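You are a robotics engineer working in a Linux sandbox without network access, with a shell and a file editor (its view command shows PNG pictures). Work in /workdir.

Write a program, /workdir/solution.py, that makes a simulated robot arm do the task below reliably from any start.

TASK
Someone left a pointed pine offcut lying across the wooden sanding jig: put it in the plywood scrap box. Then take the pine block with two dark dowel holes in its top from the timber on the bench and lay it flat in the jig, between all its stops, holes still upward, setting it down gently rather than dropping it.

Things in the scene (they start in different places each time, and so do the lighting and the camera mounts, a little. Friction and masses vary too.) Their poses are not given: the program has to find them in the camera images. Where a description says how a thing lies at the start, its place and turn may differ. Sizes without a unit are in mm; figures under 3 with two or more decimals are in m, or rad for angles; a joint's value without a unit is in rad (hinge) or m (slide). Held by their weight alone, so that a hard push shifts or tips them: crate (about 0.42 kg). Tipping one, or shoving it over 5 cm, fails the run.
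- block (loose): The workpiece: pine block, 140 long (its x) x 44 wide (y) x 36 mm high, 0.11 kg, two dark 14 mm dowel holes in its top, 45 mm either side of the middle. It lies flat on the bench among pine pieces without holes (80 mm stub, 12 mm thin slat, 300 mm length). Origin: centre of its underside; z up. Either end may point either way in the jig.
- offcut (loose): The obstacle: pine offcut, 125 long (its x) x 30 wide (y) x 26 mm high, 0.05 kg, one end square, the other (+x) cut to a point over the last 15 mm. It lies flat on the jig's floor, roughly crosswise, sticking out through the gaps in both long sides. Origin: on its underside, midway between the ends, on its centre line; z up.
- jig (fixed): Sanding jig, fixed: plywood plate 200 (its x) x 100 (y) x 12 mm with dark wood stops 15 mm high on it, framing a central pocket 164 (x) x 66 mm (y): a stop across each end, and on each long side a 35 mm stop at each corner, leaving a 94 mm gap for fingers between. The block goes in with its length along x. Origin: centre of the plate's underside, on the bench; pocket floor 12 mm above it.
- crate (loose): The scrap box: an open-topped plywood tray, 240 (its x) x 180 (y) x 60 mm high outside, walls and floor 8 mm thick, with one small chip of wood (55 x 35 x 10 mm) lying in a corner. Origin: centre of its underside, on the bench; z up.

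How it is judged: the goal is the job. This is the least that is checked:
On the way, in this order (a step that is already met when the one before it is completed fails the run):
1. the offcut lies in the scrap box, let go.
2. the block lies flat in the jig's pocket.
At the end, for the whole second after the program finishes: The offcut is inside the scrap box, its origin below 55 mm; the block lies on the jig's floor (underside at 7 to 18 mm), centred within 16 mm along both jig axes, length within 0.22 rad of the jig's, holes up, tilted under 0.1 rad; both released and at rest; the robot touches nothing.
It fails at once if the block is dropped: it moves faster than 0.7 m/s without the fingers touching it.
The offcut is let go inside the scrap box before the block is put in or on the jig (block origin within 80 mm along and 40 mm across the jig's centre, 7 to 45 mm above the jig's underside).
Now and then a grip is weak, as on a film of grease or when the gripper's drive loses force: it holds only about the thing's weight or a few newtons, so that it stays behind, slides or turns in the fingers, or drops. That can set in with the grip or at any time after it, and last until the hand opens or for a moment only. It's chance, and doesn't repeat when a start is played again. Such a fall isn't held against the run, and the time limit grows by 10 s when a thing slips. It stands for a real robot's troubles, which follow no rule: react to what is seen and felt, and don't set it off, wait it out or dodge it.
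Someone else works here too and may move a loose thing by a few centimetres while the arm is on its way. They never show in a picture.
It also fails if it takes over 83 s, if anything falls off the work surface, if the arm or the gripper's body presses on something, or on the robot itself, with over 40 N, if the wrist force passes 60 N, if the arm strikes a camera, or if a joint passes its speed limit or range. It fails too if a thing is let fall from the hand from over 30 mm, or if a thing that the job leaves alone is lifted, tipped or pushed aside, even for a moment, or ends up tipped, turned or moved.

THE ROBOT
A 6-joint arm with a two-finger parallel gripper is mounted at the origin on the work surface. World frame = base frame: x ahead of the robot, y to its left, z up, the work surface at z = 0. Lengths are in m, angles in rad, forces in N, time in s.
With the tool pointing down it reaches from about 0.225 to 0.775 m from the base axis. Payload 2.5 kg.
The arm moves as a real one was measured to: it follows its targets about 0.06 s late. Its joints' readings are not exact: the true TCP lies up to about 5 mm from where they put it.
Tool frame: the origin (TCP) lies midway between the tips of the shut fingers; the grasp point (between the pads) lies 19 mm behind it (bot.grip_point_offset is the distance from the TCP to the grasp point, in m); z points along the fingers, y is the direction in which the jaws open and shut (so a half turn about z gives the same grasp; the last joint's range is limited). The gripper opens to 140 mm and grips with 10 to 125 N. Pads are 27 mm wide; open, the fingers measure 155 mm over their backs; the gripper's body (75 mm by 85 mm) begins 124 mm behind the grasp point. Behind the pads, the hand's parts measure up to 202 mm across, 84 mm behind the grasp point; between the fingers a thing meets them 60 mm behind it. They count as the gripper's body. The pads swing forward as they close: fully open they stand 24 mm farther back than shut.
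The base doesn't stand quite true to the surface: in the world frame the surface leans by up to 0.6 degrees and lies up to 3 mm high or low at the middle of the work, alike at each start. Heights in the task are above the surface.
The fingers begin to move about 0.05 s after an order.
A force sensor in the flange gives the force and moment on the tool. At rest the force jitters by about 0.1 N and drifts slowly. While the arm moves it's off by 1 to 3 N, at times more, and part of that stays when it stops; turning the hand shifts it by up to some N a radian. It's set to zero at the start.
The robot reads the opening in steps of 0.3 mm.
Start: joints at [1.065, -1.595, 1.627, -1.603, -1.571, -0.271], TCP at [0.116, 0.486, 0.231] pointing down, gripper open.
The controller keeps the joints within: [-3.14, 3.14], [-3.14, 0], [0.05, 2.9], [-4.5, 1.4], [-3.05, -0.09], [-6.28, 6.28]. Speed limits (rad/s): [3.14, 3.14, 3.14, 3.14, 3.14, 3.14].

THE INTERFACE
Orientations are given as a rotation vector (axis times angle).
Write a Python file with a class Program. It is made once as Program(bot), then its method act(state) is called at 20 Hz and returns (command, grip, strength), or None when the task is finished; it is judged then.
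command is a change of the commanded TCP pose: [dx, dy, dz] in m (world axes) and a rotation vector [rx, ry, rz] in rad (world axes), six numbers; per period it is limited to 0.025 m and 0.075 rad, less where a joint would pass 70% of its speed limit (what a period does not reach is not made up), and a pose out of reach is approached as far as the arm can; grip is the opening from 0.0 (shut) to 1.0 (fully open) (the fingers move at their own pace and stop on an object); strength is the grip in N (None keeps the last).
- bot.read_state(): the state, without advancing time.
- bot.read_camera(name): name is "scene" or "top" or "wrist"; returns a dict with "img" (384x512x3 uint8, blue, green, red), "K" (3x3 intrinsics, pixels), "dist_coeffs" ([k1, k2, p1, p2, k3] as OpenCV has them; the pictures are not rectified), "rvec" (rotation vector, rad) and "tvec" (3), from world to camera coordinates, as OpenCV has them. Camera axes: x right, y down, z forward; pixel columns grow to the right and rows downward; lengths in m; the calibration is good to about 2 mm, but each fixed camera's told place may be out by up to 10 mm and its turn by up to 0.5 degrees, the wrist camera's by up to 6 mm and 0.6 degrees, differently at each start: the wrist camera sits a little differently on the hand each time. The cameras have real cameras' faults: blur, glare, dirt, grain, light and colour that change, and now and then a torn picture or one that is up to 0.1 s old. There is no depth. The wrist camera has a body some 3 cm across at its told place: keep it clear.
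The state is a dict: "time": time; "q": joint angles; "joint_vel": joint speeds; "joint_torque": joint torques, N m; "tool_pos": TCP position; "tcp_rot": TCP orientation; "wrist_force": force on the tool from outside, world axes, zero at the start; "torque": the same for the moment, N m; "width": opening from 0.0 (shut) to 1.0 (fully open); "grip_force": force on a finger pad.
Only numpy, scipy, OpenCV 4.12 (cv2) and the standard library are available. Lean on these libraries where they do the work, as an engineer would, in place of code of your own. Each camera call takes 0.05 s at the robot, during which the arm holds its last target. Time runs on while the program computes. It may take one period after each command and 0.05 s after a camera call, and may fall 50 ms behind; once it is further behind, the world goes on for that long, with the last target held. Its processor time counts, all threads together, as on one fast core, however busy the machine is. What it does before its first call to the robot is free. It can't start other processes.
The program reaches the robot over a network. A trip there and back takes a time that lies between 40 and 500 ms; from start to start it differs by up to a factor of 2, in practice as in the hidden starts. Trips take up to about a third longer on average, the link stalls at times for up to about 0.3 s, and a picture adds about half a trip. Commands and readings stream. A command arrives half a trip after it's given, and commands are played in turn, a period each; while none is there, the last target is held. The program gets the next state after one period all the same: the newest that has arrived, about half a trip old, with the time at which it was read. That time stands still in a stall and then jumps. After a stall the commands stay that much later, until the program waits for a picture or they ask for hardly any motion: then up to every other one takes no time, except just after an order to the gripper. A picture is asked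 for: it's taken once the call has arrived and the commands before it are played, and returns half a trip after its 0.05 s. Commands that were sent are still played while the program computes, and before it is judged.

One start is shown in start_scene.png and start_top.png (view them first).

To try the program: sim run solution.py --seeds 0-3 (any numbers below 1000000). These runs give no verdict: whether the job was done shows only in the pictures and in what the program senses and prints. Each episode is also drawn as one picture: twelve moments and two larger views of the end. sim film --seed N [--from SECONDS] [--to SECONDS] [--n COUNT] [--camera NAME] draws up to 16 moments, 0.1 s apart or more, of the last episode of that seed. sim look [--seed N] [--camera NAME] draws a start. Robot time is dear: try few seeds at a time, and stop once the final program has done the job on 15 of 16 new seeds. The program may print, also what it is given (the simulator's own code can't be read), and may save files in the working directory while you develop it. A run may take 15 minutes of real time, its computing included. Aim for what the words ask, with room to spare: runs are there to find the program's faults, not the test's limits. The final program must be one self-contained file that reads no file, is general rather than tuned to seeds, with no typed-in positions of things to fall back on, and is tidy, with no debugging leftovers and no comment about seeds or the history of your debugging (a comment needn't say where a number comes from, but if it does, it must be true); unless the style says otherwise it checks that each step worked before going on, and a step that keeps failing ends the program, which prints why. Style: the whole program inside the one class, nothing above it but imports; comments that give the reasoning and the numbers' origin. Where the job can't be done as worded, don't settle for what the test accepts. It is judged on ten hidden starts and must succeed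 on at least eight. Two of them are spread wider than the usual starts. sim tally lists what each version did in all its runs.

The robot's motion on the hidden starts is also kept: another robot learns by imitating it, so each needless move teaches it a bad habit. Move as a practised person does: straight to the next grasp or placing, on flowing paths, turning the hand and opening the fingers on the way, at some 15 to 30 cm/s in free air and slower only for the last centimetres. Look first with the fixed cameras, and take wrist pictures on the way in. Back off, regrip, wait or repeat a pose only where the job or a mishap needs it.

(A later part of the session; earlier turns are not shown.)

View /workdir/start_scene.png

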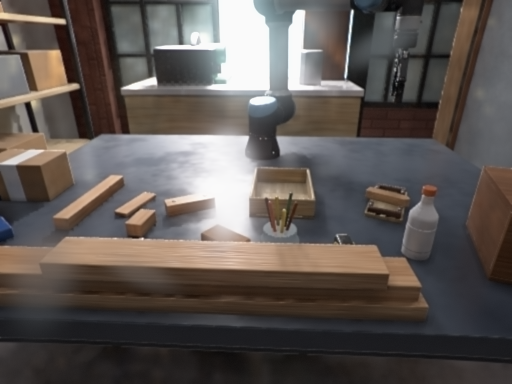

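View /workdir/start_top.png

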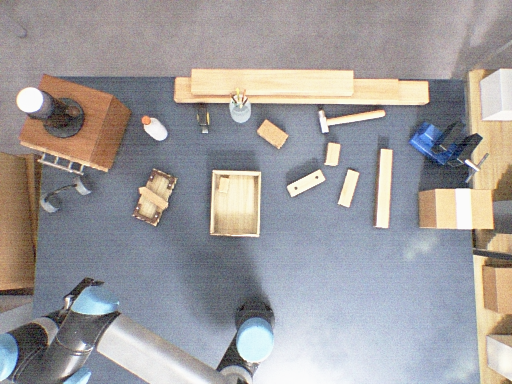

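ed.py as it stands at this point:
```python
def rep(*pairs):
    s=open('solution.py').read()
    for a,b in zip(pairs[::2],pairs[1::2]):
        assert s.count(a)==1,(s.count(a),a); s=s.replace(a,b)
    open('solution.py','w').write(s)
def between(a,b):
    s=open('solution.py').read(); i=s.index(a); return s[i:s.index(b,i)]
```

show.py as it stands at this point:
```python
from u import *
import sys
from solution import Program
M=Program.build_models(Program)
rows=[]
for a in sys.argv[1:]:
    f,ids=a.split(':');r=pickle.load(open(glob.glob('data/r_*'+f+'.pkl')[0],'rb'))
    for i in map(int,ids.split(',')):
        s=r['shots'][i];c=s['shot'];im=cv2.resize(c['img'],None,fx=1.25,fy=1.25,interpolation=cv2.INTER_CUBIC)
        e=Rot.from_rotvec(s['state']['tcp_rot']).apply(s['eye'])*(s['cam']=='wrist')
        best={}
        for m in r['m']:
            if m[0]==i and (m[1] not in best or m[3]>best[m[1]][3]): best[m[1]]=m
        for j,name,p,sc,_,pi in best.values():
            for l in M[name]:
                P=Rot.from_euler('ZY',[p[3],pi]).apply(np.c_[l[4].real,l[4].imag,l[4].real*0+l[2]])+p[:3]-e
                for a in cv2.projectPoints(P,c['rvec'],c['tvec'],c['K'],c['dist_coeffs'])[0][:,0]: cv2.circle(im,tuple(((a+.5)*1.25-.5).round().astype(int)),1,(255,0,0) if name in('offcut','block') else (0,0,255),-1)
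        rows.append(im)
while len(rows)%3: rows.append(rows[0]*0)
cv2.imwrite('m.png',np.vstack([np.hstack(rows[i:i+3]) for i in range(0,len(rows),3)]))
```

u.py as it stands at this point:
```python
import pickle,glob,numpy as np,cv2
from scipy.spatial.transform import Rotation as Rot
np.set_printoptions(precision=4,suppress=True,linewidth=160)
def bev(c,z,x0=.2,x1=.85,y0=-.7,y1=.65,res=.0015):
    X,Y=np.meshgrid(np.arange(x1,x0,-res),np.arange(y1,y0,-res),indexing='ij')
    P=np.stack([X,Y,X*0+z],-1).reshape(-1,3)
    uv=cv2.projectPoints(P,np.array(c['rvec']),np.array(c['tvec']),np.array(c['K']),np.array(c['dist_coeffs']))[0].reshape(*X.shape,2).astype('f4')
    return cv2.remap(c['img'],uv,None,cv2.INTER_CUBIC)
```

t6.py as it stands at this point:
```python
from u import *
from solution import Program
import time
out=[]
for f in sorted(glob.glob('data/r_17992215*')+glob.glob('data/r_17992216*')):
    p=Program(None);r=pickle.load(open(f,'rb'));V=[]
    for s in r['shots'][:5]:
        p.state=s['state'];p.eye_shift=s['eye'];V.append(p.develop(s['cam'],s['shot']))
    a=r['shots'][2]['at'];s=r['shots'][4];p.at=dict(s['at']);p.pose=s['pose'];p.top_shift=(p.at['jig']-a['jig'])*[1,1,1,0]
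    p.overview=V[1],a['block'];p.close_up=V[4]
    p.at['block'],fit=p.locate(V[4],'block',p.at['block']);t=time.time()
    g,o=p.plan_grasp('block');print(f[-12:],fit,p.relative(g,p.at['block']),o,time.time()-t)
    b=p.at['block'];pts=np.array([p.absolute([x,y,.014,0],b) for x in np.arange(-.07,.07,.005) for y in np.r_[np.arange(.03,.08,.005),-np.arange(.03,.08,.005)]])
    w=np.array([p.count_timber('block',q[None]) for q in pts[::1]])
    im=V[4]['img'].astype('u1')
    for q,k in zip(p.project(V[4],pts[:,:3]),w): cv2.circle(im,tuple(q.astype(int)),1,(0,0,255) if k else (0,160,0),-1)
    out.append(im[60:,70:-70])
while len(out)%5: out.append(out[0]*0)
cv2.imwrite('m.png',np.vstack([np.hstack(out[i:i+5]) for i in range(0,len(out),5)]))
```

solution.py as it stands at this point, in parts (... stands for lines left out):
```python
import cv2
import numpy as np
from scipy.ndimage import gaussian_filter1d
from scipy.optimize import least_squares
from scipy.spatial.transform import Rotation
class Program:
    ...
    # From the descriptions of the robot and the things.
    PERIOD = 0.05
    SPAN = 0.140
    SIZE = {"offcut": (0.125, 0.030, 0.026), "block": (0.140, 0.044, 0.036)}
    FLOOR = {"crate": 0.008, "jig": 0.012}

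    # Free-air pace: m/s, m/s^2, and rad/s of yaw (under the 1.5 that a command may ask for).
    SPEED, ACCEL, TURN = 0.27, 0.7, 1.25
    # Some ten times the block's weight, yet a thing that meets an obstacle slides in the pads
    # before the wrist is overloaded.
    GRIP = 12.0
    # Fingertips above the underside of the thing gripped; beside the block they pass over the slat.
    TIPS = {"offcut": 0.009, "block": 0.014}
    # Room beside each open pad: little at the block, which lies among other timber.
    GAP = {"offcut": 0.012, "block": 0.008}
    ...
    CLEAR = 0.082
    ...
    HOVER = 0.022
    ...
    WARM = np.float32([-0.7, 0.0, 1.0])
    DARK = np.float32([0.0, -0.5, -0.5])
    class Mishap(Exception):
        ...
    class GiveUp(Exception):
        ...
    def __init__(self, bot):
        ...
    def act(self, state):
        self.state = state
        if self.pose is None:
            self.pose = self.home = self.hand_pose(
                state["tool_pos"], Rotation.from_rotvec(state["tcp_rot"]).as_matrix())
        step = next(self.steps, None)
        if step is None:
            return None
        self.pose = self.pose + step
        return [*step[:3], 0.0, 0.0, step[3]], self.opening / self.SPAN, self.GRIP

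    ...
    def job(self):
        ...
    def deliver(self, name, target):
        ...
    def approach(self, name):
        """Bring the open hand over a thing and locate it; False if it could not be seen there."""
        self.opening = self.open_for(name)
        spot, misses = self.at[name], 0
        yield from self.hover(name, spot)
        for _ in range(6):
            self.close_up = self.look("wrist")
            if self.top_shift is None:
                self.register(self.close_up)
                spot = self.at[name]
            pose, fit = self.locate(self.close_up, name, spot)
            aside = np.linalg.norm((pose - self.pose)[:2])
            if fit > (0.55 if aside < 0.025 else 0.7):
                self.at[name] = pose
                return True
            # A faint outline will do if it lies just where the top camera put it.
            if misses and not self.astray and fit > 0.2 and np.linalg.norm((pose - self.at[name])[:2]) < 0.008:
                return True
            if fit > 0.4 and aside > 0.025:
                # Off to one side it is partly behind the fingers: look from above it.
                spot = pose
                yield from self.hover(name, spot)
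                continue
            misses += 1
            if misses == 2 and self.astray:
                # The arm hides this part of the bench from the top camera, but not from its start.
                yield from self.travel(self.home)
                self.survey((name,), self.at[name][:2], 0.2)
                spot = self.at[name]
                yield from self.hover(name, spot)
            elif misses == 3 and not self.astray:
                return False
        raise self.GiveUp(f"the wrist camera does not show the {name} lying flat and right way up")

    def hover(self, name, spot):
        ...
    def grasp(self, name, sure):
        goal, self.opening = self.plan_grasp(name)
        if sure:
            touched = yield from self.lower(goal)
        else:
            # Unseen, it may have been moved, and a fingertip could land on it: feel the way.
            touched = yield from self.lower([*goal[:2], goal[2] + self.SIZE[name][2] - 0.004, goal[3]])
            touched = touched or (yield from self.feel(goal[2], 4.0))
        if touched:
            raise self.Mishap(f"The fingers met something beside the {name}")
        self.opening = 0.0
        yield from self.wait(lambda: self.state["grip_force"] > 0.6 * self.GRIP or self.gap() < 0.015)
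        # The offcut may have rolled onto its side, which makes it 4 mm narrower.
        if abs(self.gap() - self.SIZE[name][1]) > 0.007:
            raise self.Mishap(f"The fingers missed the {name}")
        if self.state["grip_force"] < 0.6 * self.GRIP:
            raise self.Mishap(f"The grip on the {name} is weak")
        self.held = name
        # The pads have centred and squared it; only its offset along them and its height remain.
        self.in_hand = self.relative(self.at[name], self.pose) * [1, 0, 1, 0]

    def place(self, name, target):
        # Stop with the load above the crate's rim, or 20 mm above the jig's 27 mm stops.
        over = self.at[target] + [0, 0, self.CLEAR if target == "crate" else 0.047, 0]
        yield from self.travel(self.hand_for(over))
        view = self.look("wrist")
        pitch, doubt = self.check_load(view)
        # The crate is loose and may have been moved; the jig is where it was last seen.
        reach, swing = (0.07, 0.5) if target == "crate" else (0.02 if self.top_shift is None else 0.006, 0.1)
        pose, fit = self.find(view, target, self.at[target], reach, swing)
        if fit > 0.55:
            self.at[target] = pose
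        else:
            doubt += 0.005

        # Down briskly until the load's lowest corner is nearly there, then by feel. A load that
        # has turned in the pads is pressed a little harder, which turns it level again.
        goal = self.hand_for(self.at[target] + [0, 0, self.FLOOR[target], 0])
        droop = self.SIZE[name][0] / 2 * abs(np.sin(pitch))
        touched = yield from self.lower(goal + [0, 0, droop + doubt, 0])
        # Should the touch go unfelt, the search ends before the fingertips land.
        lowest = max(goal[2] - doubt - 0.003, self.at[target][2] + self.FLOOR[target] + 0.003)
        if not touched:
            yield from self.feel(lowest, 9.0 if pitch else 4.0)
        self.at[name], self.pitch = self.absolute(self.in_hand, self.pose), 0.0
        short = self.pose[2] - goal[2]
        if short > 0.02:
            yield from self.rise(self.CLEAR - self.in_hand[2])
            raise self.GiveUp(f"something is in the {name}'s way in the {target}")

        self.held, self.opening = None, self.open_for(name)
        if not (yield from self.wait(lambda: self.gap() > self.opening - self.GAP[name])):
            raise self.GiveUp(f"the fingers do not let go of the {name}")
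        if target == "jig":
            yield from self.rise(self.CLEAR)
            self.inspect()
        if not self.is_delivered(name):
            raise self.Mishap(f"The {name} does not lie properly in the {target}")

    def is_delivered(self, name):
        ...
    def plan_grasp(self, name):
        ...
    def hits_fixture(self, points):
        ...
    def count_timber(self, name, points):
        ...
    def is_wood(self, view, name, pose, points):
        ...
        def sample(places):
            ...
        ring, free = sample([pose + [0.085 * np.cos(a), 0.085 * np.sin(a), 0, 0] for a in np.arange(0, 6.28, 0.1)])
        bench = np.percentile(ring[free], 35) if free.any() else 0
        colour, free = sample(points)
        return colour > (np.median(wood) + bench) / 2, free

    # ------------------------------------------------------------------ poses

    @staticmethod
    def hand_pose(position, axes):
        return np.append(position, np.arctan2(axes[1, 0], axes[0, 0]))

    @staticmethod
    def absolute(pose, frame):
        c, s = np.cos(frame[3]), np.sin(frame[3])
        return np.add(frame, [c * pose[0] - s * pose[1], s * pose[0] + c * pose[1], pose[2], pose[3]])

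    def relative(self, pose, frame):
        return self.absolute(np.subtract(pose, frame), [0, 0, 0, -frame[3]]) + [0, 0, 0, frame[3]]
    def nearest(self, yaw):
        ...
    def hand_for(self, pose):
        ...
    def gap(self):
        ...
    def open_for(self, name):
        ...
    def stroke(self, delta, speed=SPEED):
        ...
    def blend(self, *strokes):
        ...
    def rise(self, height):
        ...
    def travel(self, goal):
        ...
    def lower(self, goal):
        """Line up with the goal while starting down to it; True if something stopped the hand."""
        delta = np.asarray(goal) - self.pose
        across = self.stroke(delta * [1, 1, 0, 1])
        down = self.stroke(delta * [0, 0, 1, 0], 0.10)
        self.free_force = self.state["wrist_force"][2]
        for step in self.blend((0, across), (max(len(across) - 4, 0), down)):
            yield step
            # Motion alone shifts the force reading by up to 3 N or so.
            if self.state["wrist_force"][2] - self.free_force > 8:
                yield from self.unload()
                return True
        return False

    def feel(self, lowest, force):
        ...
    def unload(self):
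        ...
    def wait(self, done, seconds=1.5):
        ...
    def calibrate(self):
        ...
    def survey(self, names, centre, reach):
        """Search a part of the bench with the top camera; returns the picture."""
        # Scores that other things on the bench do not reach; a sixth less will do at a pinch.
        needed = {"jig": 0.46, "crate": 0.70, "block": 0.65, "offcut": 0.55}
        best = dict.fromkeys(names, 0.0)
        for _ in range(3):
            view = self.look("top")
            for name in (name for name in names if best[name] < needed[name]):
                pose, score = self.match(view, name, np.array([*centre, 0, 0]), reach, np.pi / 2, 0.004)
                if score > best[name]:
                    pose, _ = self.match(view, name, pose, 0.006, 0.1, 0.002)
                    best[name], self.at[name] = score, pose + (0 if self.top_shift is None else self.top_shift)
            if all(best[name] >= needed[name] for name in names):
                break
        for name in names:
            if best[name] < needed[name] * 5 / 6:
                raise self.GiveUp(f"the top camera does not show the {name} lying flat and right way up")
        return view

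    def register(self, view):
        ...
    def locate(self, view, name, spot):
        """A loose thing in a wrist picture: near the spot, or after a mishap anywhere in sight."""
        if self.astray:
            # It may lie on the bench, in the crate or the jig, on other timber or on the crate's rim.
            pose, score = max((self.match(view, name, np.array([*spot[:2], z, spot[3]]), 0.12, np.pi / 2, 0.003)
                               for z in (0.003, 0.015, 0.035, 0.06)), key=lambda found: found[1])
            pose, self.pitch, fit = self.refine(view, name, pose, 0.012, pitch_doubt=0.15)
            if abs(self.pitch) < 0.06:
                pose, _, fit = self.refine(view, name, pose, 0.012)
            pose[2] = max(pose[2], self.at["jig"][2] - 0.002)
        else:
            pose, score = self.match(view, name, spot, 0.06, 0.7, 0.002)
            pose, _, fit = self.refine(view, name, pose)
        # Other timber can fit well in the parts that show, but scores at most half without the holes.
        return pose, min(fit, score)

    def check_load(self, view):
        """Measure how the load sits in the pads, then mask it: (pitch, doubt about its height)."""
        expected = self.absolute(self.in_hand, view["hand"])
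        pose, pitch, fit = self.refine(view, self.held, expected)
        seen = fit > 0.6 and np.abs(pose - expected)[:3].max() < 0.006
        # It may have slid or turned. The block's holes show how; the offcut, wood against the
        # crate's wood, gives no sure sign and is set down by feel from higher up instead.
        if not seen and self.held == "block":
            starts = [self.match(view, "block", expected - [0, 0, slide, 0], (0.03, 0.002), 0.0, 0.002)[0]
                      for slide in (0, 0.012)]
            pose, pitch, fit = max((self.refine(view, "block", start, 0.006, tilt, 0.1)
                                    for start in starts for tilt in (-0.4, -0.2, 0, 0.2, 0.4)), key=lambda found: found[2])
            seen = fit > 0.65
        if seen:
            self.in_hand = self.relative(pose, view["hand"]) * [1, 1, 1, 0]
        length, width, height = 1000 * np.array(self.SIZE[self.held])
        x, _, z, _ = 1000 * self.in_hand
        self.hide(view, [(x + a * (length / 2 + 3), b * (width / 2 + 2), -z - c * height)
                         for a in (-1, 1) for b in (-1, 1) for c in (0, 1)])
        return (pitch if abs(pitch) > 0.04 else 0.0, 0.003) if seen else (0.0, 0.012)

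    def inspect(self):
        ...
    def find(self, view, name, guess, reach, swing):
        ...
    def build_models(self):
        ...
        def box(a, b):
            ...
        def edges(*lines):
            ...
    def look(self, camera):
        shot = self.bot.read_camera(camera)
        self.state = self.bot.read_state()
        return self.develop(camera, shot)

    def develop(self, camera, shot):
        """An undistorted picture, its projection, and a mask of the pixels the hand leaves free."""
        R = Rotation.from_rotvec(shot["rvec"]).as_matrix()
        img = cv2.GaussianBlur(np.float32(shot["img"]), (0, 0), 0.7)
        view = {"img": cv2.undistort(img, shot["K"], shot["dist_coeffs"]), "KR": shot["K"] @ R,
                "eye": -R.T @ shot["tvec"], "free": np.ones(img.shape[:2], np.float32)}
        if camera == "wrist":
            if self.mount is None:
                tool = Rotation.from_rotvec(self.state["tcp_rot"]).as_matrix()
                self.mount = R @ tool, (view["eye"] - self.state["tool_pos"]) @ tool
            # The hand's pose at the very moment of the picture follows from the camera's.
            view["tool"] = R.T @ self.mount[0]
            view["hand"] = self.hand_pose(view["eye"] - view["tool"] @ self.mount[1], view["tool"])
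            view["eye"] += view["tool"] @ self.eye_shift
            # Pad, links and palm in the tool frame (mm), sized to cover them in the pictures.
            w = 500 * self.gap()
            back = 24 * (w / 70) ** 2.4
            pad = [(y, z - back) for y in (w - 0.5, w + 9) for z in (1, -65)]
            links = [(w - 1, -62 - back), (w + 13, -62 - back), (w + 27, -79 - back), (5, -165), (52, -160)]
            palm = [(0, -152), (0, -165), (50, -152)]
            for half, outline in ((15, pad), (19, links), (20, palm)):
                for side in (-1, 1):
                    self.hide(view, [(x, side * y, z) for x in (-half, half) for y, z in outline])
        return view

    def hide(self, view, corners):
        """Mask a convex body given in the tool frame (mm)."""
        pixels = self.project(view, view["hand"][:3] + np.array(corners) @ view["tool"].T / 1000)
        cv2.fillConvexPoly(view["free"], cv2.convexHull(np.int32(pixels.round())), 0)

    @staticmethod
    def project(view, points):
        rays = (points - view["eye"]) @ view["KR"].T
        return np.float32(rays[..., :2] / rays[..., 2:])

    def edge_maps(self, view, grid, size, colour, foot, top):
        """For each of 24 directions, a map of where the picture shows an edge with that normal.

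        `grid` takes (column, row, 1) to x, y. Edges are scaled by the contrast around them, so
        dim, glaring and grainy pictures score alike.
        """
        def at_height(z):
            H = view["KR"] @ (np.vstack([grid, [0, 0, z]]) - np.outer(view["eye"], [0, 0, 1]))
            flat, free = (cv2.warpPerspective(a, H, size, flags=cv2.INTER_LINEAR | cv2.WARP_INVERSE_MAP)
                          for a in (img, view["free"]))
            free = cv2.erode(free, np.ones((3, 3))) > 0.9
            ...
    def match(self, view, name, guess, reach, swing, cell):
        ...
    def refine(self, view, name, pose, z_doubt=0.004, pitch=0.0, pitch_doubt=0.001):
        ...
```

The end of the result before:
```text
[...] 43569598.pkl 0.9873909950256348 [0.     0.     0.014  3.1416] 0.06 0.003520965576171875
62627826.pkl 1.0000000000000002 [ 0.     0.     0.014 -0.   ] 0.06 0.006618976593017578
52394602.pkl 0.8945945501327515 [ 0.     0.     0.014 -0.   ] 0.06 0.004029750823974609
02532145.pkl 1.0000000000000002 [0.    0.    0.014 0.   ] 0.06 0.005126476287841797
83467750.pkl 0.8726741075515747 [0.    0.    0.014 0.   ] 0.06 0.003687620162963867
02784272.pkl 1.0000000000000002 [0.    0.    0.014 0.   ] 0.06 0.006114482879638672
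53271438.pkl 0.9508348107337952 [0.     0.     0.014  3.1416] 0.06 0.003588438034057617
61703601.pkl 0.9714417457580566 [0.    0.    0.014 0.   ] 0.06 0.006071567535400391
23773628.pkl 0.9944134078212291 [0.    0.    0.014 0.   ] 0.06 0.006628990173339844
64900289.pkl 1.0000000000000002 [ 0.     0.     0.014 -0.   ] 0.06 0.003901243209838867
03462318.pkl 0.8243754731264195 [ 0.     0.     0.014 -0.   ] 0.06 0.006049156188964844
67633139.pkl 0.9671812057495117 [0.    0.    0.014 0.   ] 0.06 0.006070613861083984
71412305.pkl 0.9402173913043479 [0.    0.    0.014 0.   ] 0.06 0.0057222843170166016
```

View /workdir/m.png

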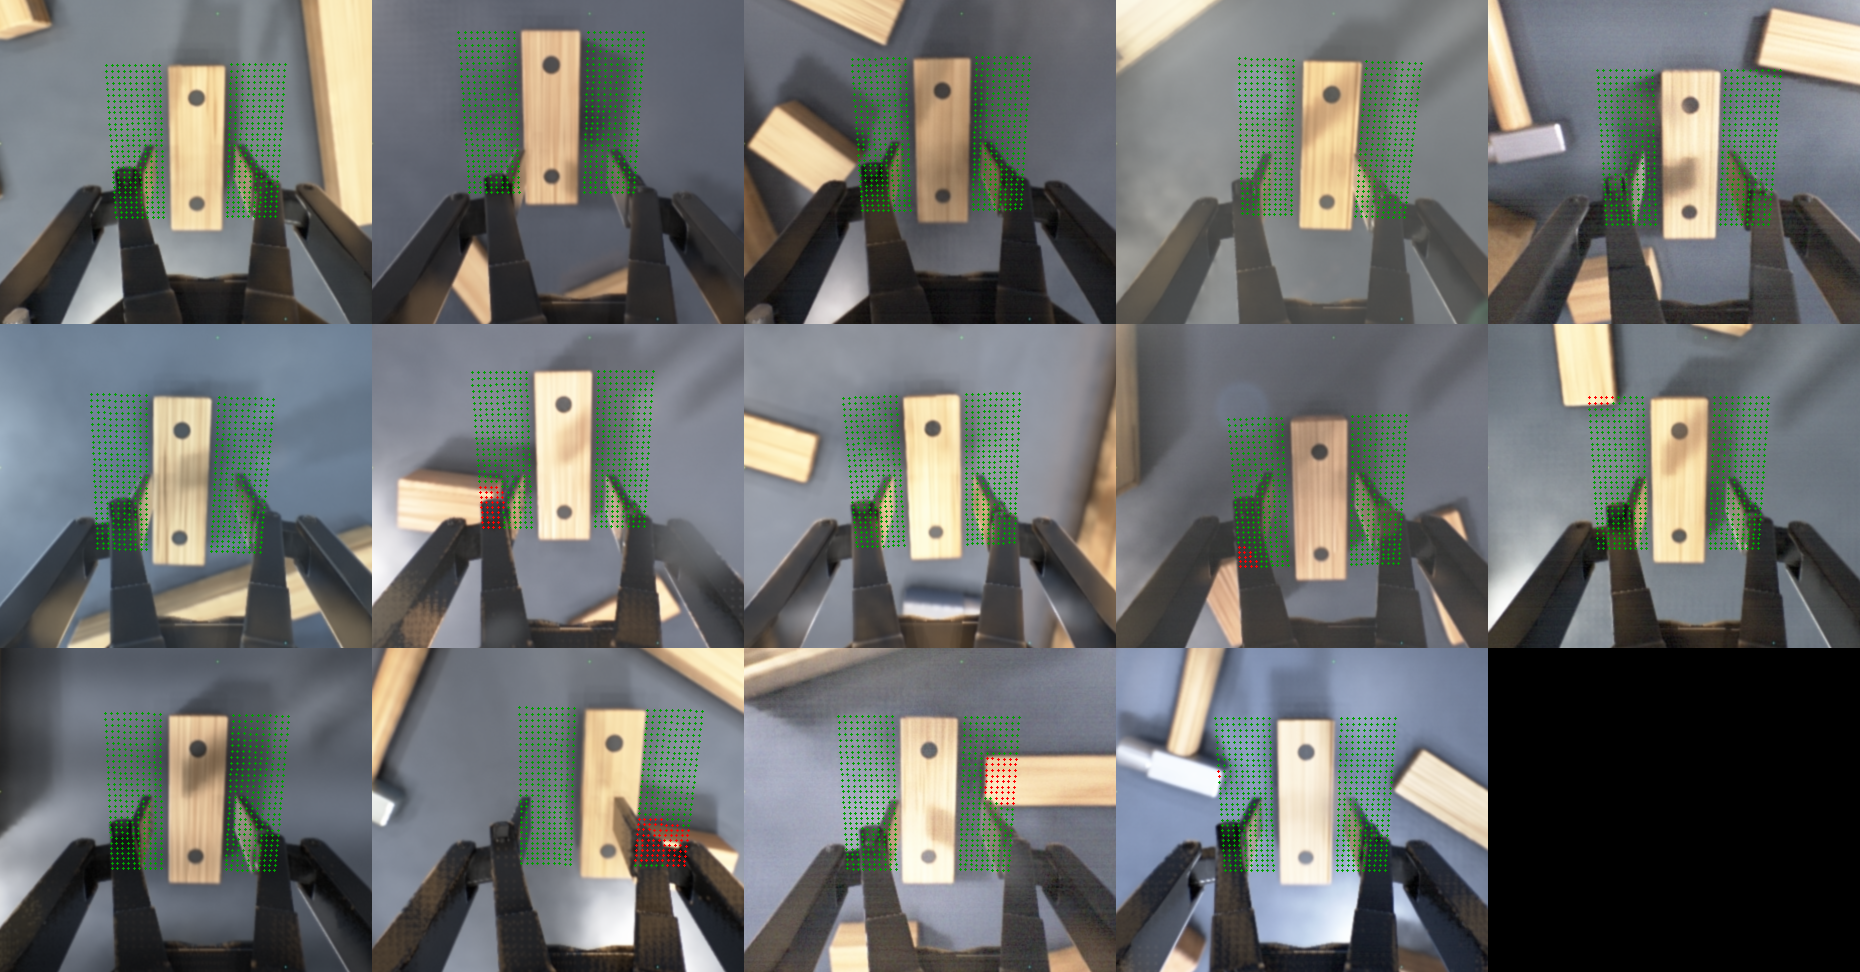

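```bash
cd /workdir; python3 - <<'E'
from ed import *
rep('''        # Other timber can fit well in the parts that show, but scores at most half without the holes.
        return pose, min(fit, score)
''','''        # Other timber can fit the block's outline well, but without the holes it scores half at most.
        # The offcut's faint sides hold its score down even where it is right.
        return pose, min(fit, score if name == "block" else score + 0.15)
''')
E
cat > inj_tail.py <<'E'

_Q=Program
class Program(_Q):
    def develop(s,camera,shot):
        if FAULT=='blind' and camera=='wrist' and s.mount is not None and not s.held and not s.astray:
            shot=dict(shot,img=np.full_like(shot['img'],255))
        return super().develop(camera,shot)
    def act(s,st):
        r=super().act(st)
        d=s.__dict__.setdefault('inj',{})
        if r and s.held and FAULT!='blind':
            n=d[s.held]=d.get(s.held,0)+1
            a,b=(1,9) if FAULT=='stay' else (24,29)
            if a<=n<b: r=(r[0],(s.SIZE[s.held][1]+.003)/.14,r[2])
        return r
E
for f in stay drop blind; do (cat solution.py dbg_tail.py; echo "FAULT='$f'"; cat inj_tail.py) > inj_$f.py; done
(sim run inj_stay.py --seeds 16; sim run inj_drop.py --seeds 17-18; sim run inj_blind.py --seeds 19) | grep -v -e printed: | sed 's/(forces.*limit)//'
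```

```text
seed 16: ran (22.2 s, 0.46 s of it while the program computed)
  peaks : {'wrist_N': 21.82, 'joint_speed': 0.27}; upsets: ['block was moved 20 mm at 8.0 s']
    data/r_1799221895248336421.pkl
    jig 0.50 crate 0.99 block 0.84
    2.9 2 jig [ 0.444  0.204 -0.002 -0.127] d [ 5.8  1.5 -2.1] p-0.00 s0.49 f0.72
    2.9 2 offcut [0.448 0.198 0.01  1.234] d [1.3 1.  0.6] p0.00 s0.72 f0.81
    3.9 low grip 0.0 32.05799999999999
    The offcut slipped out of the fingers; trying again.
    5.2 3 offcut [0.446 0.197 0.006 1.235] d [ -4.1   3.3 -53.7] p0.08 s0.50 f0.87
    8.6 4 offcut [0.537 0.018 0.081 0.127] d [-0.6  0.7  0.2] p0.00 s0.00 f0.80
    8.6 4 crate [ 0.537  0.019 -0.001  0.137] d [-1.1  1.5  0.9] p0.00 s0.70 f1.00
      feel True 6.4 mm
    12.4 5 block [ 0.53  -0.194 -0.001 -0.978] d [18.3 -0.4  1.5] p0.00 s0.90 f1.00
    13.6 low grip 0.0 46.30599999999999
    The block slipped out of the fingers; trying again.
    14.9 6 block [ 0.529 -0.193 -0.001 -0.978] d [ -0.   -1.9 -61.5] p0.02 s0.51 f1.00
    14.9 6 block [ 0.53  -0.194 -0.001 -0.978] d [  0.3  -2.4 -60.7] p0.00 s0.51 f1.00
    18.7 7 block [ 0.443  0.204  0.045 -0.128] d [-0.2  0.7 -0.2] p0.00 s0.00 f0.84
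    18.7 7 jig [ 0.444  0.205 -0.001 -0.126] d [0.2 1.4 0.9] p-0.00 s0.35 f0.85
      feel True 4.7 mm
    20.9 8 block [ 0.443  0.205  0.007 -0.129] d [-1.3 -0.2 -2. ] p0.04 s0.94 f0.96
    Done: the offcut is in the scrap box and the block lies in the jig.
seed 16 drawn, picture: /workdir/pics/film_34_16.png
1 run
seed 17: ran (28.41 s, 0.8 s of it while the program computed)
  peaks : {'wrist_N': 20.94, 'joint_speed': 0.44}
    data/r_1799221958033566137.pkl
    jig 0.53 crate 0.96 block 0.93
    3.4 2 jig [ 0.448 -0.029 -0.    -0.115] d [  8.3 -13.4  -0.4] p0.00 s0.39 f0.57
    3.4 2 offcut [ 0.439 -0.033  0.011  1.207] d [ 0.7  1.5 -0.9] p0.00 s0.68 f0.84
    5.7 low grip 0.0 32.05799999999999
    The offcut slipped out of the fingers; trying again.
    7.0 3 offcut [0.446 0.171 0.006 0.629] d [  1.  -56.9 -53.5] p0.25 s0.55 f1.00
    10.4 4 offcut [0.451 0.385 0.084 0.036] d [2.5 0.5 2.2] p0.00 s0.00 f0.72
    10.4 4 crate [ 0.453  0.385 -0.004  0.036] d [ 4.4  0.7 -3.3] p-0.00 s0.64 f1.00
    15.6 5 block [ 0.608 -0.38   0.001  0.941] d [1.  0.2 1.6] p0.00 s0.99 f1.00
    17.8 low grip 0.0 46.30599999999999
    The block slipped out of the fingers; trying again.
    19.1 6 block [ 0.531 -0.197  0.025  0.549] d [ 23.8 -38.9 -35.4] p0.32 s0.41 f0.71
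    20.2 7 block [ 0.534 -0.197  0.018  0.594] d [  3.3  -0.1 -41.8] p0.21 s0.53 f0.83
    22.8 8 block [ 0.454 -0.031  0.053 -0.115] d [ 6.3 -2.1  4.5] p0.00 s0.00 f0.60
    22.8 8 block [ 0.457 -0.033  0.055 -0.131] d [ 3.6 -1.1  6.1] p-0.33 s0.00 f0.55
    22.8 8 block [ 0.455 -0.032  0.056 -0.134] d [ 0.9 -0.4  7. ] p-0.17 s0.00 f0.59
    22.8 8 block [ 0.448 -0.03   0.049 -0.112] d [-5.5  1.8  0.1] p0.22 s0.00 f0.92
    22.8 8 block [ 0.448 -0.03   0.048 -0.112] d [-6.1  1.9 -0. ] p0.25 s0.00 f0.92
    22.8 8 block [ 0.448 -0.03   0.049 -0.114] d [-6.1  2.1  0.9] p0.29 s0.00 f0.73
    22.8 8 block [ 0.456 -0.032  0.039 -0.141] d [-0.  -2.   2.3] p-0.31 s0.00 f0.44
    22.8 8 block [ 0.453 -0.032  0.034 -0.124] d [-2.6 -1.9 -3. ] p-0.17 s0.00 f0.44
    22.8 8 block [ 0.448 -0.03   0.048 -0.112] d [-8.1  0.1 11.9] p0.23 s0.00 f0.91
    22.8 8 block [ 0.45  -0.027  0.034 -0.189] d [-6.2  3.4 -2.9] p0.15 s0.00 f0.58
    22.8 8 block [ 0.451 -0.03   0.035 -0.13 ] d [-5.   0.2 -1.2] p0.42 s0.00 f0.46
    22.8 8 jig [ 0.449 -0.029 -0.001 -0.113] d [ 0.5  0.2 -0.1] p-0.00 s0.36 f0.85
      feel True 20.9 mm
    27.1 9 block [ 0.454 -0.029  0.009 -0.119] d [ 5.5 -0.   0.2] p0.02 s0.99 f0.95
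    Done: the offcut is in the scrap box and the block lies in the jig.
seed 18: ran (37.28 s, 1.09 s of it while the program computed)
  peaks : {'wrist_N': 13.96, 'joint_speed': 0.46}; upsets: ['block was moved 35 mm at 20.1 s']
    data/r_1799221958013118404.pkl
    jig 0.56 crate 0.87 block 0.82
    3.1 2 jig [ 0.548  0.277 -0.    -0.342] d [-1.4 -6.  -0. ] p-0.00 s0.46 f0.74
    3.1 2 offcut [0.541 0.276 0.011 1.475] d [ 2.  -1.2 -1.1] p0.00 s0.72 f0.76
    5.3 low grip 0.0 32.605999999999995
    The offcut slipped out of the fingers; trying again.
    6.5 3 offcut [0.607 0.092 0.024 3.181] d [ 54.5  37.8 -35.7] p-0.08 s0.55 f0.70
    7.5 4 offcut [0.614 0.09  0.074 3.154] d [ 7.4 -1.5 13.7] p0.23 s0.68 f0.54
    7.7 5 offcut [0.614 0.09  0.073 3.155] d [ 7.3 -1.5 13. ] p0.23 s0.68 f0.54
    offcut 0.81 13.8 7 offcut [ 0.543  0.19  -0.002  2.548] d [  0.3  -1.1 -61.8] p0.05 s0.55 f1.00
    13.8 7 offcut [ 0.542  0.19  -0.     2.547] d [ -0.1  -0.8 -60.3] p0.00 s0.55 f0.96
    16.6 8 offcut [ 0.553  0.016  0.083 -3.12 ] d [-1.3 -0.3  1.1] p0.00 s0.00 f0.50
    16.6 8 crate [ 0.552  0.014 -0.001  0.021] d [-2.3 -2.  -0.7] p-0.00 s0.70 f0.99
      feel True 11.2 mm
    21.1 9 block [ 0.604 -0.305  0.001 -0.855] d [28.2 11.3  0.6] p-0.00 s0.91 f0.96
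    23.5 low grip 0.0 46.854
    The block slipped out of the fingers; trying again.
    24.8 10 block [0.57  0.059 0.071 3.198] d [-10.7 116.6  10.8] p-0.06 s0.47 f0.48
    26.3 11 block [ 0.455 -0.007  0.024  1.594] d [-114.7  -66.2  -35.8] p0.01 s0.47 f0.53
    26.3 11 block [ 0.455 -0.008  0.024  1.593] d [-115.   -66.4  -36. ] p0.00 s0.47 f0.52
    28.3 12 block [0.451 0.032 0.015 1.601] d [ -4.4  39.4 -44.8] p0.15 s0.40 f0.51
    29.1 13 block [0.561 0.036 0.018 2.939] d [110.3   3.9 -42.4] p-0.11 s0.41 f0.37
    29.3 14 block [0.563 0.035 0.015 2.937] d [112.1   3.3 -45.1] p-0.10 s0.41 f0.38
    block 0.56
    block 0.57
    block 0.57
    35.9 18 block [0.598 0.084 0.032 0.021] d [ -7.   -8.4 -27.9] p-0.01 s0.38 f0.44
    35.9 18 block [0.598 0.084 0.031 0.021] d [ -7.1  -8.3 -28.9] p-0.00 s0.38 f0.46
    Stopped: the wrist camera does not show the block lying flat and right way up.
seed 17 drawn, picture: /workdir/pics/film_36_17.png
seed 18 drawn, picture: /workdir/pics/film_36_18.png
2 run
seed 19: ran (22.49 s, 0.39 s of it while the program computed)
  peaks : {'wrist_N': 17.1, 'joint_speed': 0.25}
    data/r_1799222080012808858.pkl
    jig 0.56 crate 0.95 block 0.82
    2.3 2 jig [ 0.328  0.276 -0.    -0.416] d [-26.8  14.   -0. ] p-0.00 s0.00 f0.00
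    2.3 2 offcut [0.38  0.278 0.012 0.522] d [16.1  9.1 -0. ] p-0.00 s0.00 f0.00
    2.5 3 jig [ 0.361  0.283 -0.    -0.349] d [ 5.6 21.4 -0. ] p-0.00 s0.00 f0.00
    2.5 3 offcut [0.346 0.29  0.012 1.3  ] d [-17.8  21.4  -0. ] p-0.00 s0.00 f0.00
    2.6 4 jig [ 0.324  0.263 -0.    -0.349] d [-31.6   0.9  -0. ] p0.00 s0.00 f0.00
    2.6 4 offcut [0.36  0.293 0.012 5.063] d [-3.7 24.8 -0. ] p0.00 s0.00 f0.00
      feel False 21.9 mm
    7.5 5 offcut [ 0.612  0.095  0.085 -0.026] d [4.1 0.8 2.9] p0.00 s0.00 f0.28
    7.5 5 crate [ 0.602  0.08  -0.003  0.004] d [ -6.3 -14.3  -2.8] p-0.00 s0.66 f1.00
      feel True 8.1 mm
    12.2 6 jig [ 0.317  0.244  0.    -0.449] d [-38.5 -17.9   0. ] p0.00 s0.00 f0.00
    12.2 6 block [ 0.392 -0.352 -0.    -1.057] d [-12.7 -34.4  -0. ] p-0.00 s0.00 f0.00
    12.3 7 jig [ 0.317  0.244  0.    -0.449] d [-38.5 -17.9   0. ] p0.00 s0.00 f0.00
    12.3 7 block [ 0.412 -0.335 -0.    -0.93 ] d [  7.1 -17.6  -0. ] p0.00 s0.00 f0.00
    12.4 8 jig [ 0.317  0.244  0.    -0.449] d [-38.5 -17.9   0. ] p0.00 s0.00 f0.00
    12.4 8 block [ 0.396 -0.344 -0.    -1.184] d [ -9.2 -26.2  -0. ] p0.00 s0.00 f0.00
      feel True 10.4 mm
    The fingers met something beside the block; trying again.
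    14.6 9 jig [ 0.317  0.244  0.    -0.449] d [-38.5 -17.9   0. ] p0.00 s0.00 f0.00
    14.6 9 block [ 0.393 -0.331 -0.002 -0.867] d [-12.7 -13.  -61.7] p0.01 s0.45 f1.00
    14.6 9 block [ 0.393 -0.331 -0.001 -0.867] d [-12.5 -13.2 -61.4] p0.00 s0.45 f1.00
    19.1 10 block [ 0.355  0.262  0.053 -0.351] d [-0.1  0.4  0.9] p-0.00 s0.00 f0.85
    19.1 10 jig [ 0.351  0.253 -0.001 -0.365] d [-4.4 -9.6 -0.6] p-0.00 s0.34 f0.90
      feel True 5.7 mm
    21.2 11 block [ 0.351  0.253  0.006 -0.365] d [-0.4  0.  -2.3] p0.02 s0.91 f0.84
    Done: the offcut is in the scrap box and the block lies in the jig.
seed 19 drawn, picture: /workdir/pics/film_37_19.png
1 run
```

```bash
cd /workdir; python3 show.py 33566137:3,4,6,8 13118404:3,4,10,12,18
```

View /workdir/m.png

View /workdir/pics/film_36_18.png

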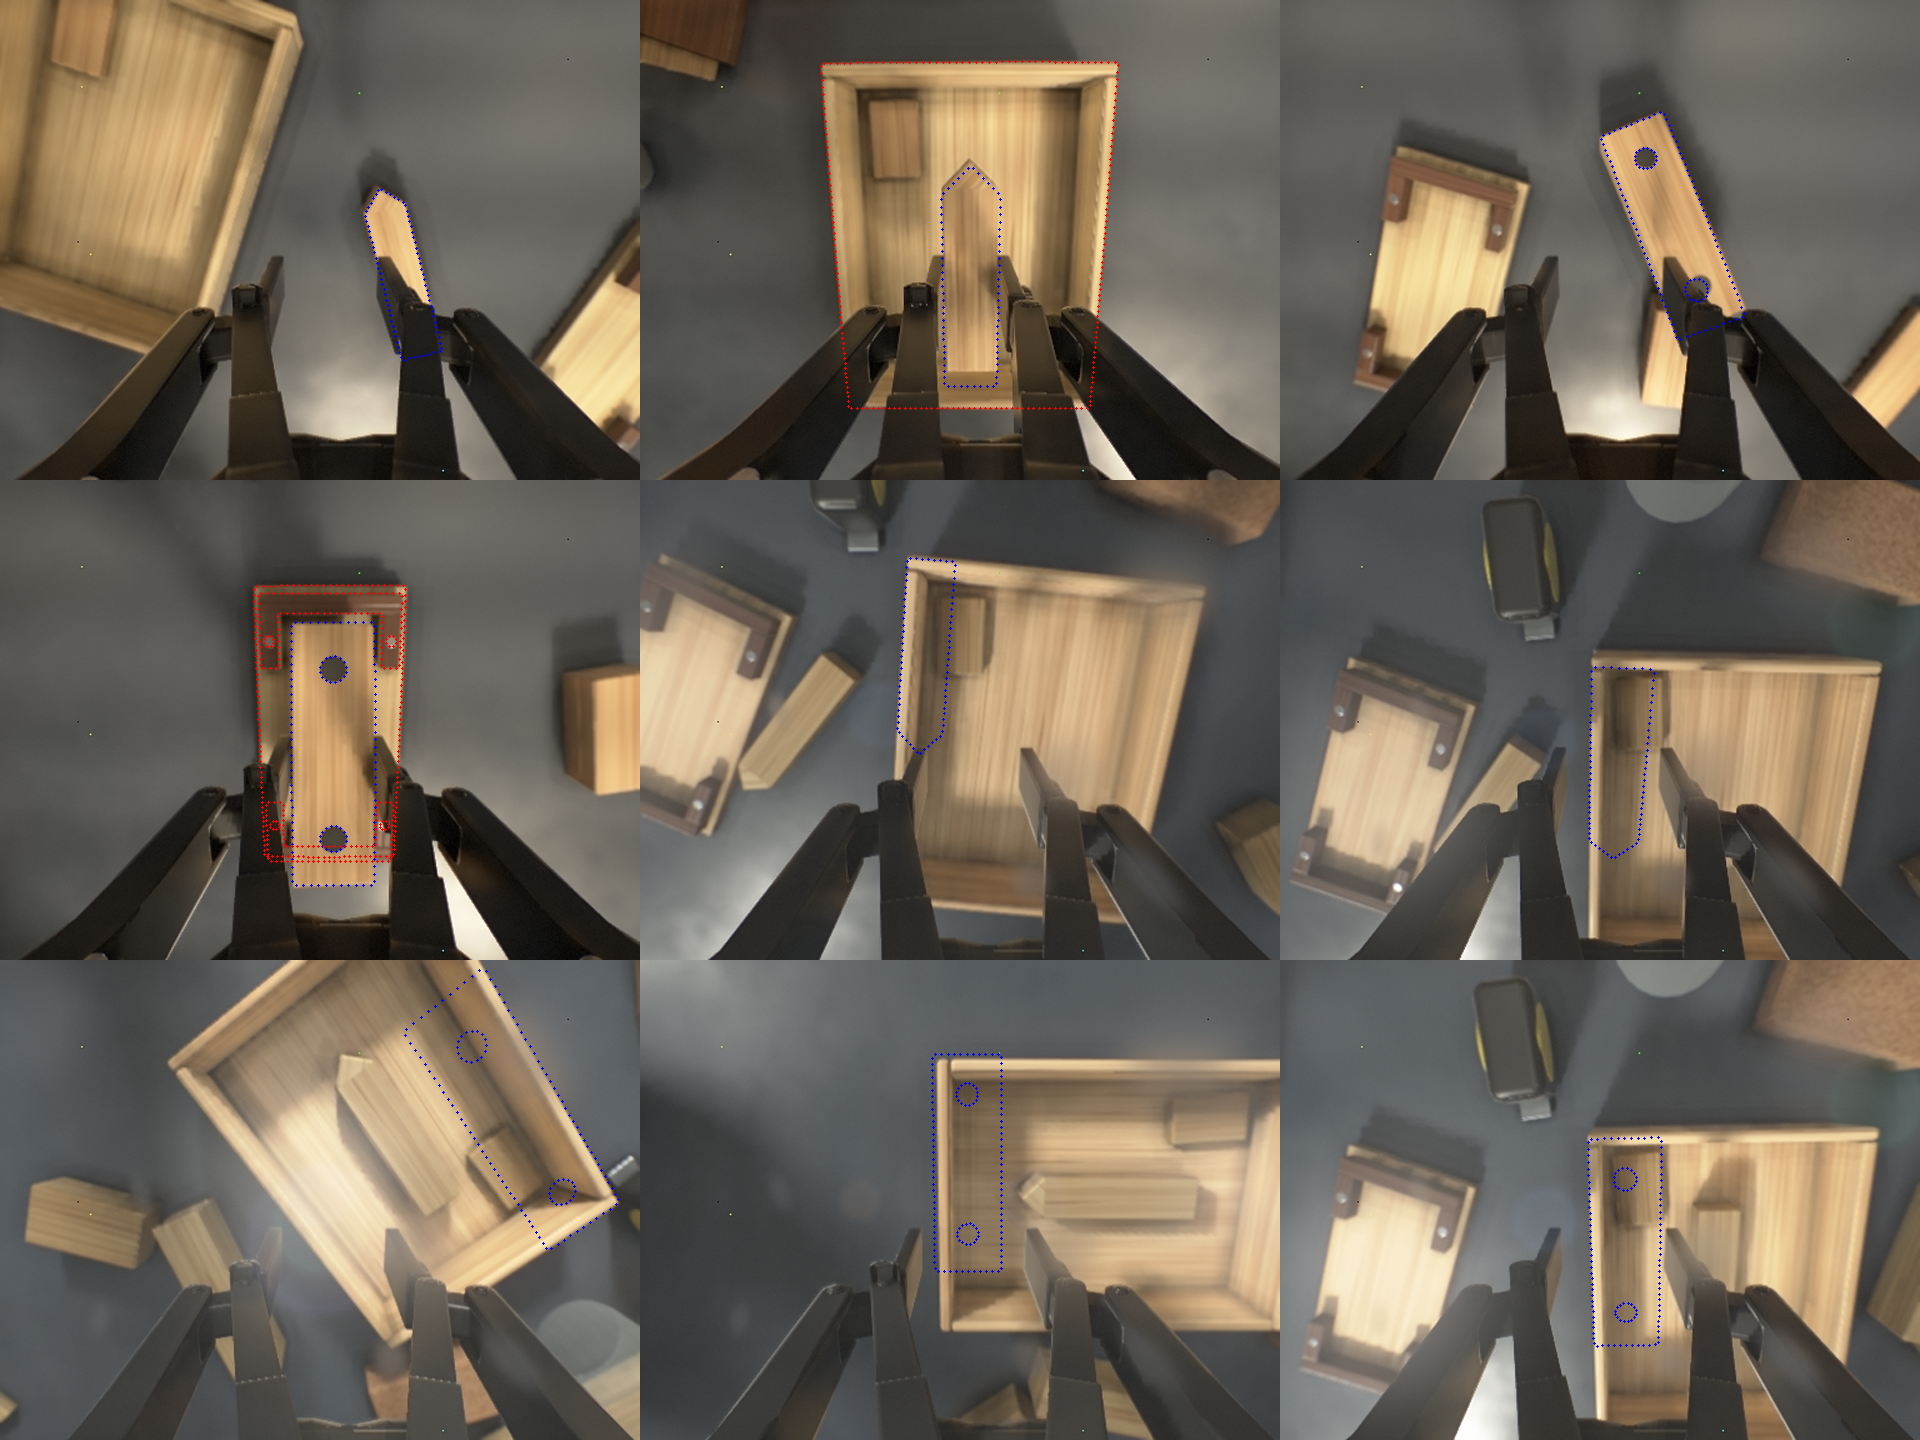

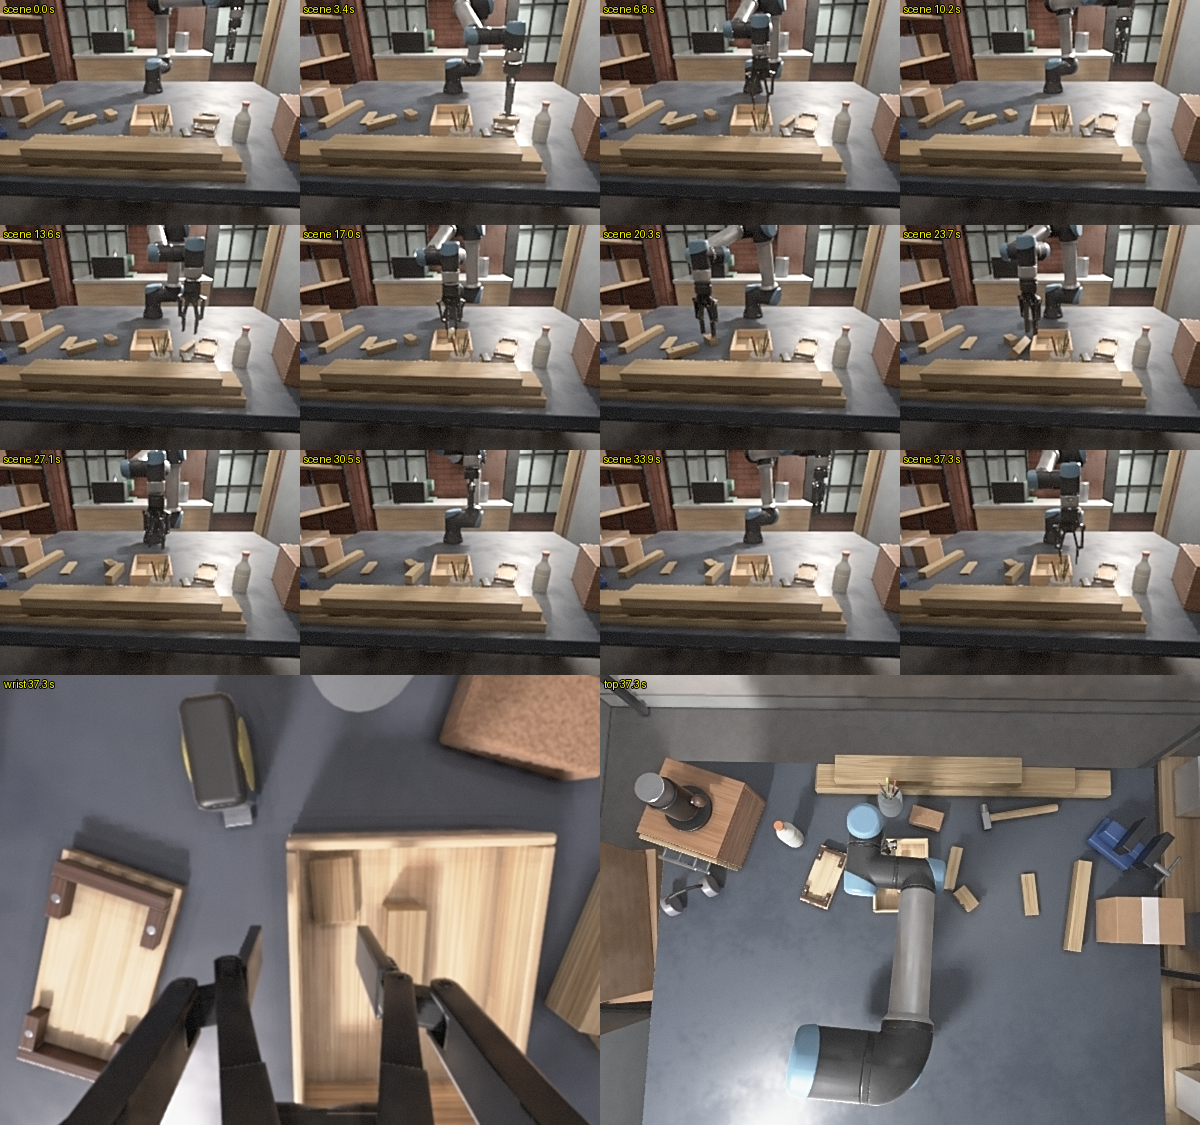

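```bash
cd /workdir; python3 - <<'E'
from ed import *
rep('''            if self.top_shift is None:
                self.register(self.close_up)''','''            if name == "offcut" and self.top_shift is None and not self.astray:
                self.register(self.close_up)''',
'''            if fit > (0.55 if aside < 0.025 else 0.7):''','''            if (fit > 0.55 and aside < 0.025) or (fit > 0.7 and not self.astray):''',
'''            if misses == 2 and self.astray:
''','''            if misses == 2 and self.astray:
                if name == "offcut" and self.is_delivered(name):
                    print("The offcut does not show, but it left the fingers well inside the crate's walls.")
                    return True
''',
between('''        self.opening = 0.0
        yield from self.wait(''','        self.held = name'),'''        opening = self.opening
        if not (yield from self.close(name)):
            print(f"The grip on the {name} feels weak; gripping again.")
            self.opening = opening
            yield from self.wait(lambda: self.gap() > opening - 0.003)
            yield from self.close(name)
''',
'''    def place(self''','''    def close(self, name):
        """Close the fingers on a thing; False if they hold it with too little force."""
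        start, self.opening = self.gap(), 0.0
        gaps = {}  # by time of reading, so that a stalled link does not pass for stopped fingers

        def stopped():
            gaps[self.state["time"]] = self.gap()
            latest = list(gaps.values())[-4:]
            return self.state["grip_force"] > 0.7 * self.GRIP or (np.ptp(latest) < 0.0005 and latest[0] < start - 0.002)

        yield from self.wait(stopped)
        # The offcut may have rolled onto its side, which makes it 4 mm narrower.
        if abs(self.gap() - self.SIZE[name][1]) > 0.007:
            raise self.Mishap(f"The fingers missed the {name}")
        return self.state["grip_force"] > 0.7 * self.GRIP

    def place(self''',
between('        # The crate is loose and may','            self.at[target] = pose'),'''        # The crate is loose and may have been moved. The load hides much of the jig, so only a
        # very good fit may overrule where the jig was seen before.
        reach, swing = (0.07, 0.5) if target == "crate" else (0.02, 0.1)
        pose, fit = self.find(view, target, self.at[target], reach, swing)
        if fit > (0.55 if np.linalg.norm((pose - self.at[target])[:2]) < 0.005 else 0.7):
''',
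'''            # It may lie on the bench, in the crate''','''            self.hide_crate(view, self.at["crate"])
            # It may lie on the bench, in the crate''',
'''            view = self.look("top")
''','''            view = self.look("top")
            if self.astray:
                self.hide_crate(view, self.at["crate"] - shift)
''',
'''        best = dict.fromkeys(names, 0.0)
''','''        best = dict.fromkeys(names, 0.0)
        shift = 0 if self.top_shift is None else self.top_shift
''','pose + (0 if self.top_shift is None else self.top_shift)','pose + shift',
between('    def hide(self','    @staticmethod\n    def project'),'''    def hide(self, view, corners):
        """Mask the convex body with these corners."""
        cv2.fillConvexPoly(view["free"], cv2.convexHull(np.int32(self.project(view, corners).round())), 0)

    def hide_on_hand(self, view, corners_mm):
        self.hide(view, view["hand"][:3] + np.array(corners_mm) @ view["tool"].T / 1000)

    def hide_crate(self, view, crate):
        """Mask the crate's walls with 4 mm to spare: their long pale edges pass for timber."""
        outer, inner = np.array([0.124, 0.094]), np.array([0.108, 0.078])
        corners = np.array([(1, 1), (-1, 1), (-1, -1), (1, -1), (1, 1)])
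        for ends in zip(corners[:-1], corners[1:]):
            self.hide(view, np.array([self.absolute([*end * half, z, 0], crate)[:3]
                                      for end in ends for half in (outer, inner) for z in (0, 0.06)]))

''',
'self.hide(view, [(x, side * y, z)','self.hide_on_hand(view, [(x, side * y, z)',
'''        self.hide(view, [(x + a * (length / 2 + 3), b * (width / 2 + 2), -z - c * height)
                         for a''','''        self.hide_on_hand(view, [(x + a * (length / 2 + 3), b * (width / 2 + 2), -z - c * height)
                                 for a''',
'''        self.state = self.bot.read_state()
''','''        self.state = self.bot.read_state()
        # Motion that the controller cut short is not made up. By now the hand has stopped moving
        # sideways, so its reading can put the record of the commanded pose right.
        slip = (self.hand_now() - self.pose) * [1, 1, 0, 1]
        slip[3] = (slip[3] + np.pi) % (2 * np.pi) - np.pi
        if np.linalg.norm(slip[:2]) > 0.002 or abs(slip[3]) > 0.015:
            self.pose = self.pose + slip
''',
'''            self.pose = self.home = self.hand_pose(
                state["tool_pos"], Rotation.from_rotvec(state["tcp_rot"]).as_matrix())
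''','''            self.pose = self.home = self.hand_now()
''',
'''    @staticmethod
    def absolute(''','''    def hand_now(self):
        return self.hand_pose(self.state["tool_pos"], Rotation.from_rotvec(self.state["tcp_rot"]).as_matrix())

    @staticmethod
    def absolute(''',
'0.27, 0.7, 1.25','0.26, 0.7, 1.2','delta * [0, 0, 1, 0], 0.10)','delta * [0, 0, 1, 0], 0.15)')
s=open('solution.py').read().replace('slip = (self.hand_now','error = (self.hand_now').replace('slip[','error[').replace('self.pose + slip','self.pose + error');open('solution.py','w').write(s)
E
cat > t7.py <<'E'
from u import *
from solution import Program
for f,ids,name in(('13118404',(3,4,10,12,18),'offcut'),('13118404',(10,12,18),'block'),('33566137',(3,),'offcut'),('33566137',(6,7),'block')):
    p=Program(None);r=pickle.load(open(glob.glob('data/r_*'+f+'.pkl')[0],'rb'));p.astray=True
    for i,s in enumerate(r['shots']):
        p.state=s['state'];p.eye_shift=s['eye'];v=p.develop(s['cam'],s['shot'])
        if i in ids: p.at=s['at'];print(f,i,name,p.locate(v,name,s['pose']),s['at']['crate'])
# how far the reading is from the command when pictures are taken
E=[]
for f in glob.glob('data/r_17992216*'):
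    for s in pickle.load(open(f,'rb'))['shots']:
        p.state=s['state'];e=p.hand_now()-s['pose'];e[3]=np.sin(e[3]);E.append(abs(e))
print(np.max(E,0))
E
OMP_NUM_THREADS=1 python3 t7.py
```

```text
13118404 3 offcut (array([0.5476, 0.1854, 0.0056, 2.5685]), 0.6414906024932862) [ 0.5545  0.016  -0.      0.0321]
13118404 4 offcut (array([ 0.5806,  0.2139,  0.0411, -0.3074]), 0.4551724137931037) [ 0.5545  0.016  -0.      0.0321]
13118404 10 offcut (array([0.5518, 0.0142, 0.0068, 3.1574]), 0.6831578947368423) [ 0.5522  0.0139 -0.0007  0.0214]
13118404 12 offcut (array([0.553 , 0.0127, 0.0041, 3.1595]), 0.763528847694397) [ 0.5522  0.0139 -0.0007  0.0214]
13118404 18 offcut (array([ 0.5766,  0.2208,  0.0389, -0.5146]), 0.28578947368421054) [ 0.5522  0.0139 -0.0007  0.0214]
13118404 10 block (array([0.5354, 0.0204, 0.0545, 3.1605]), 0.36621803045272827) [ 0.5522  0.0139 -0.0007  0.0214]
13118404 12 block (array([0.5594, 0.0305, 0.0223, 2.9762]), 0.3399122807017544) [ 0.5522  0.0139 -0.0007  0.0214]
13118404 18 block (array([ 0.6016,  0.2147,  0.0593, -0.3481]), 0.33615604043006897) [ 0.5522  0.0139 -0.0007  0.0214]
33566137 3 offcut (array([0.446 , 0.1707, 0.0065, 0.6286]), 0.7336702585220337) [ 0.4481  0.3846 -0.0004  0.0321]
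33566137 6 block (array([ 0.5306, -0.1969,  0.0246,  0.5485]), 0.6024576425552368) [ 0.4526  0.3853 -0.0037  0.0358]
33566137 7 block (array([ 0.5339, -0.197 ,  0.0182,  0.5944]), 0.780644953250885) [ 0.4526  0.3853 -0.0037  0.0358]
[0.0003 0.0001 0.0004 0.0002]
```

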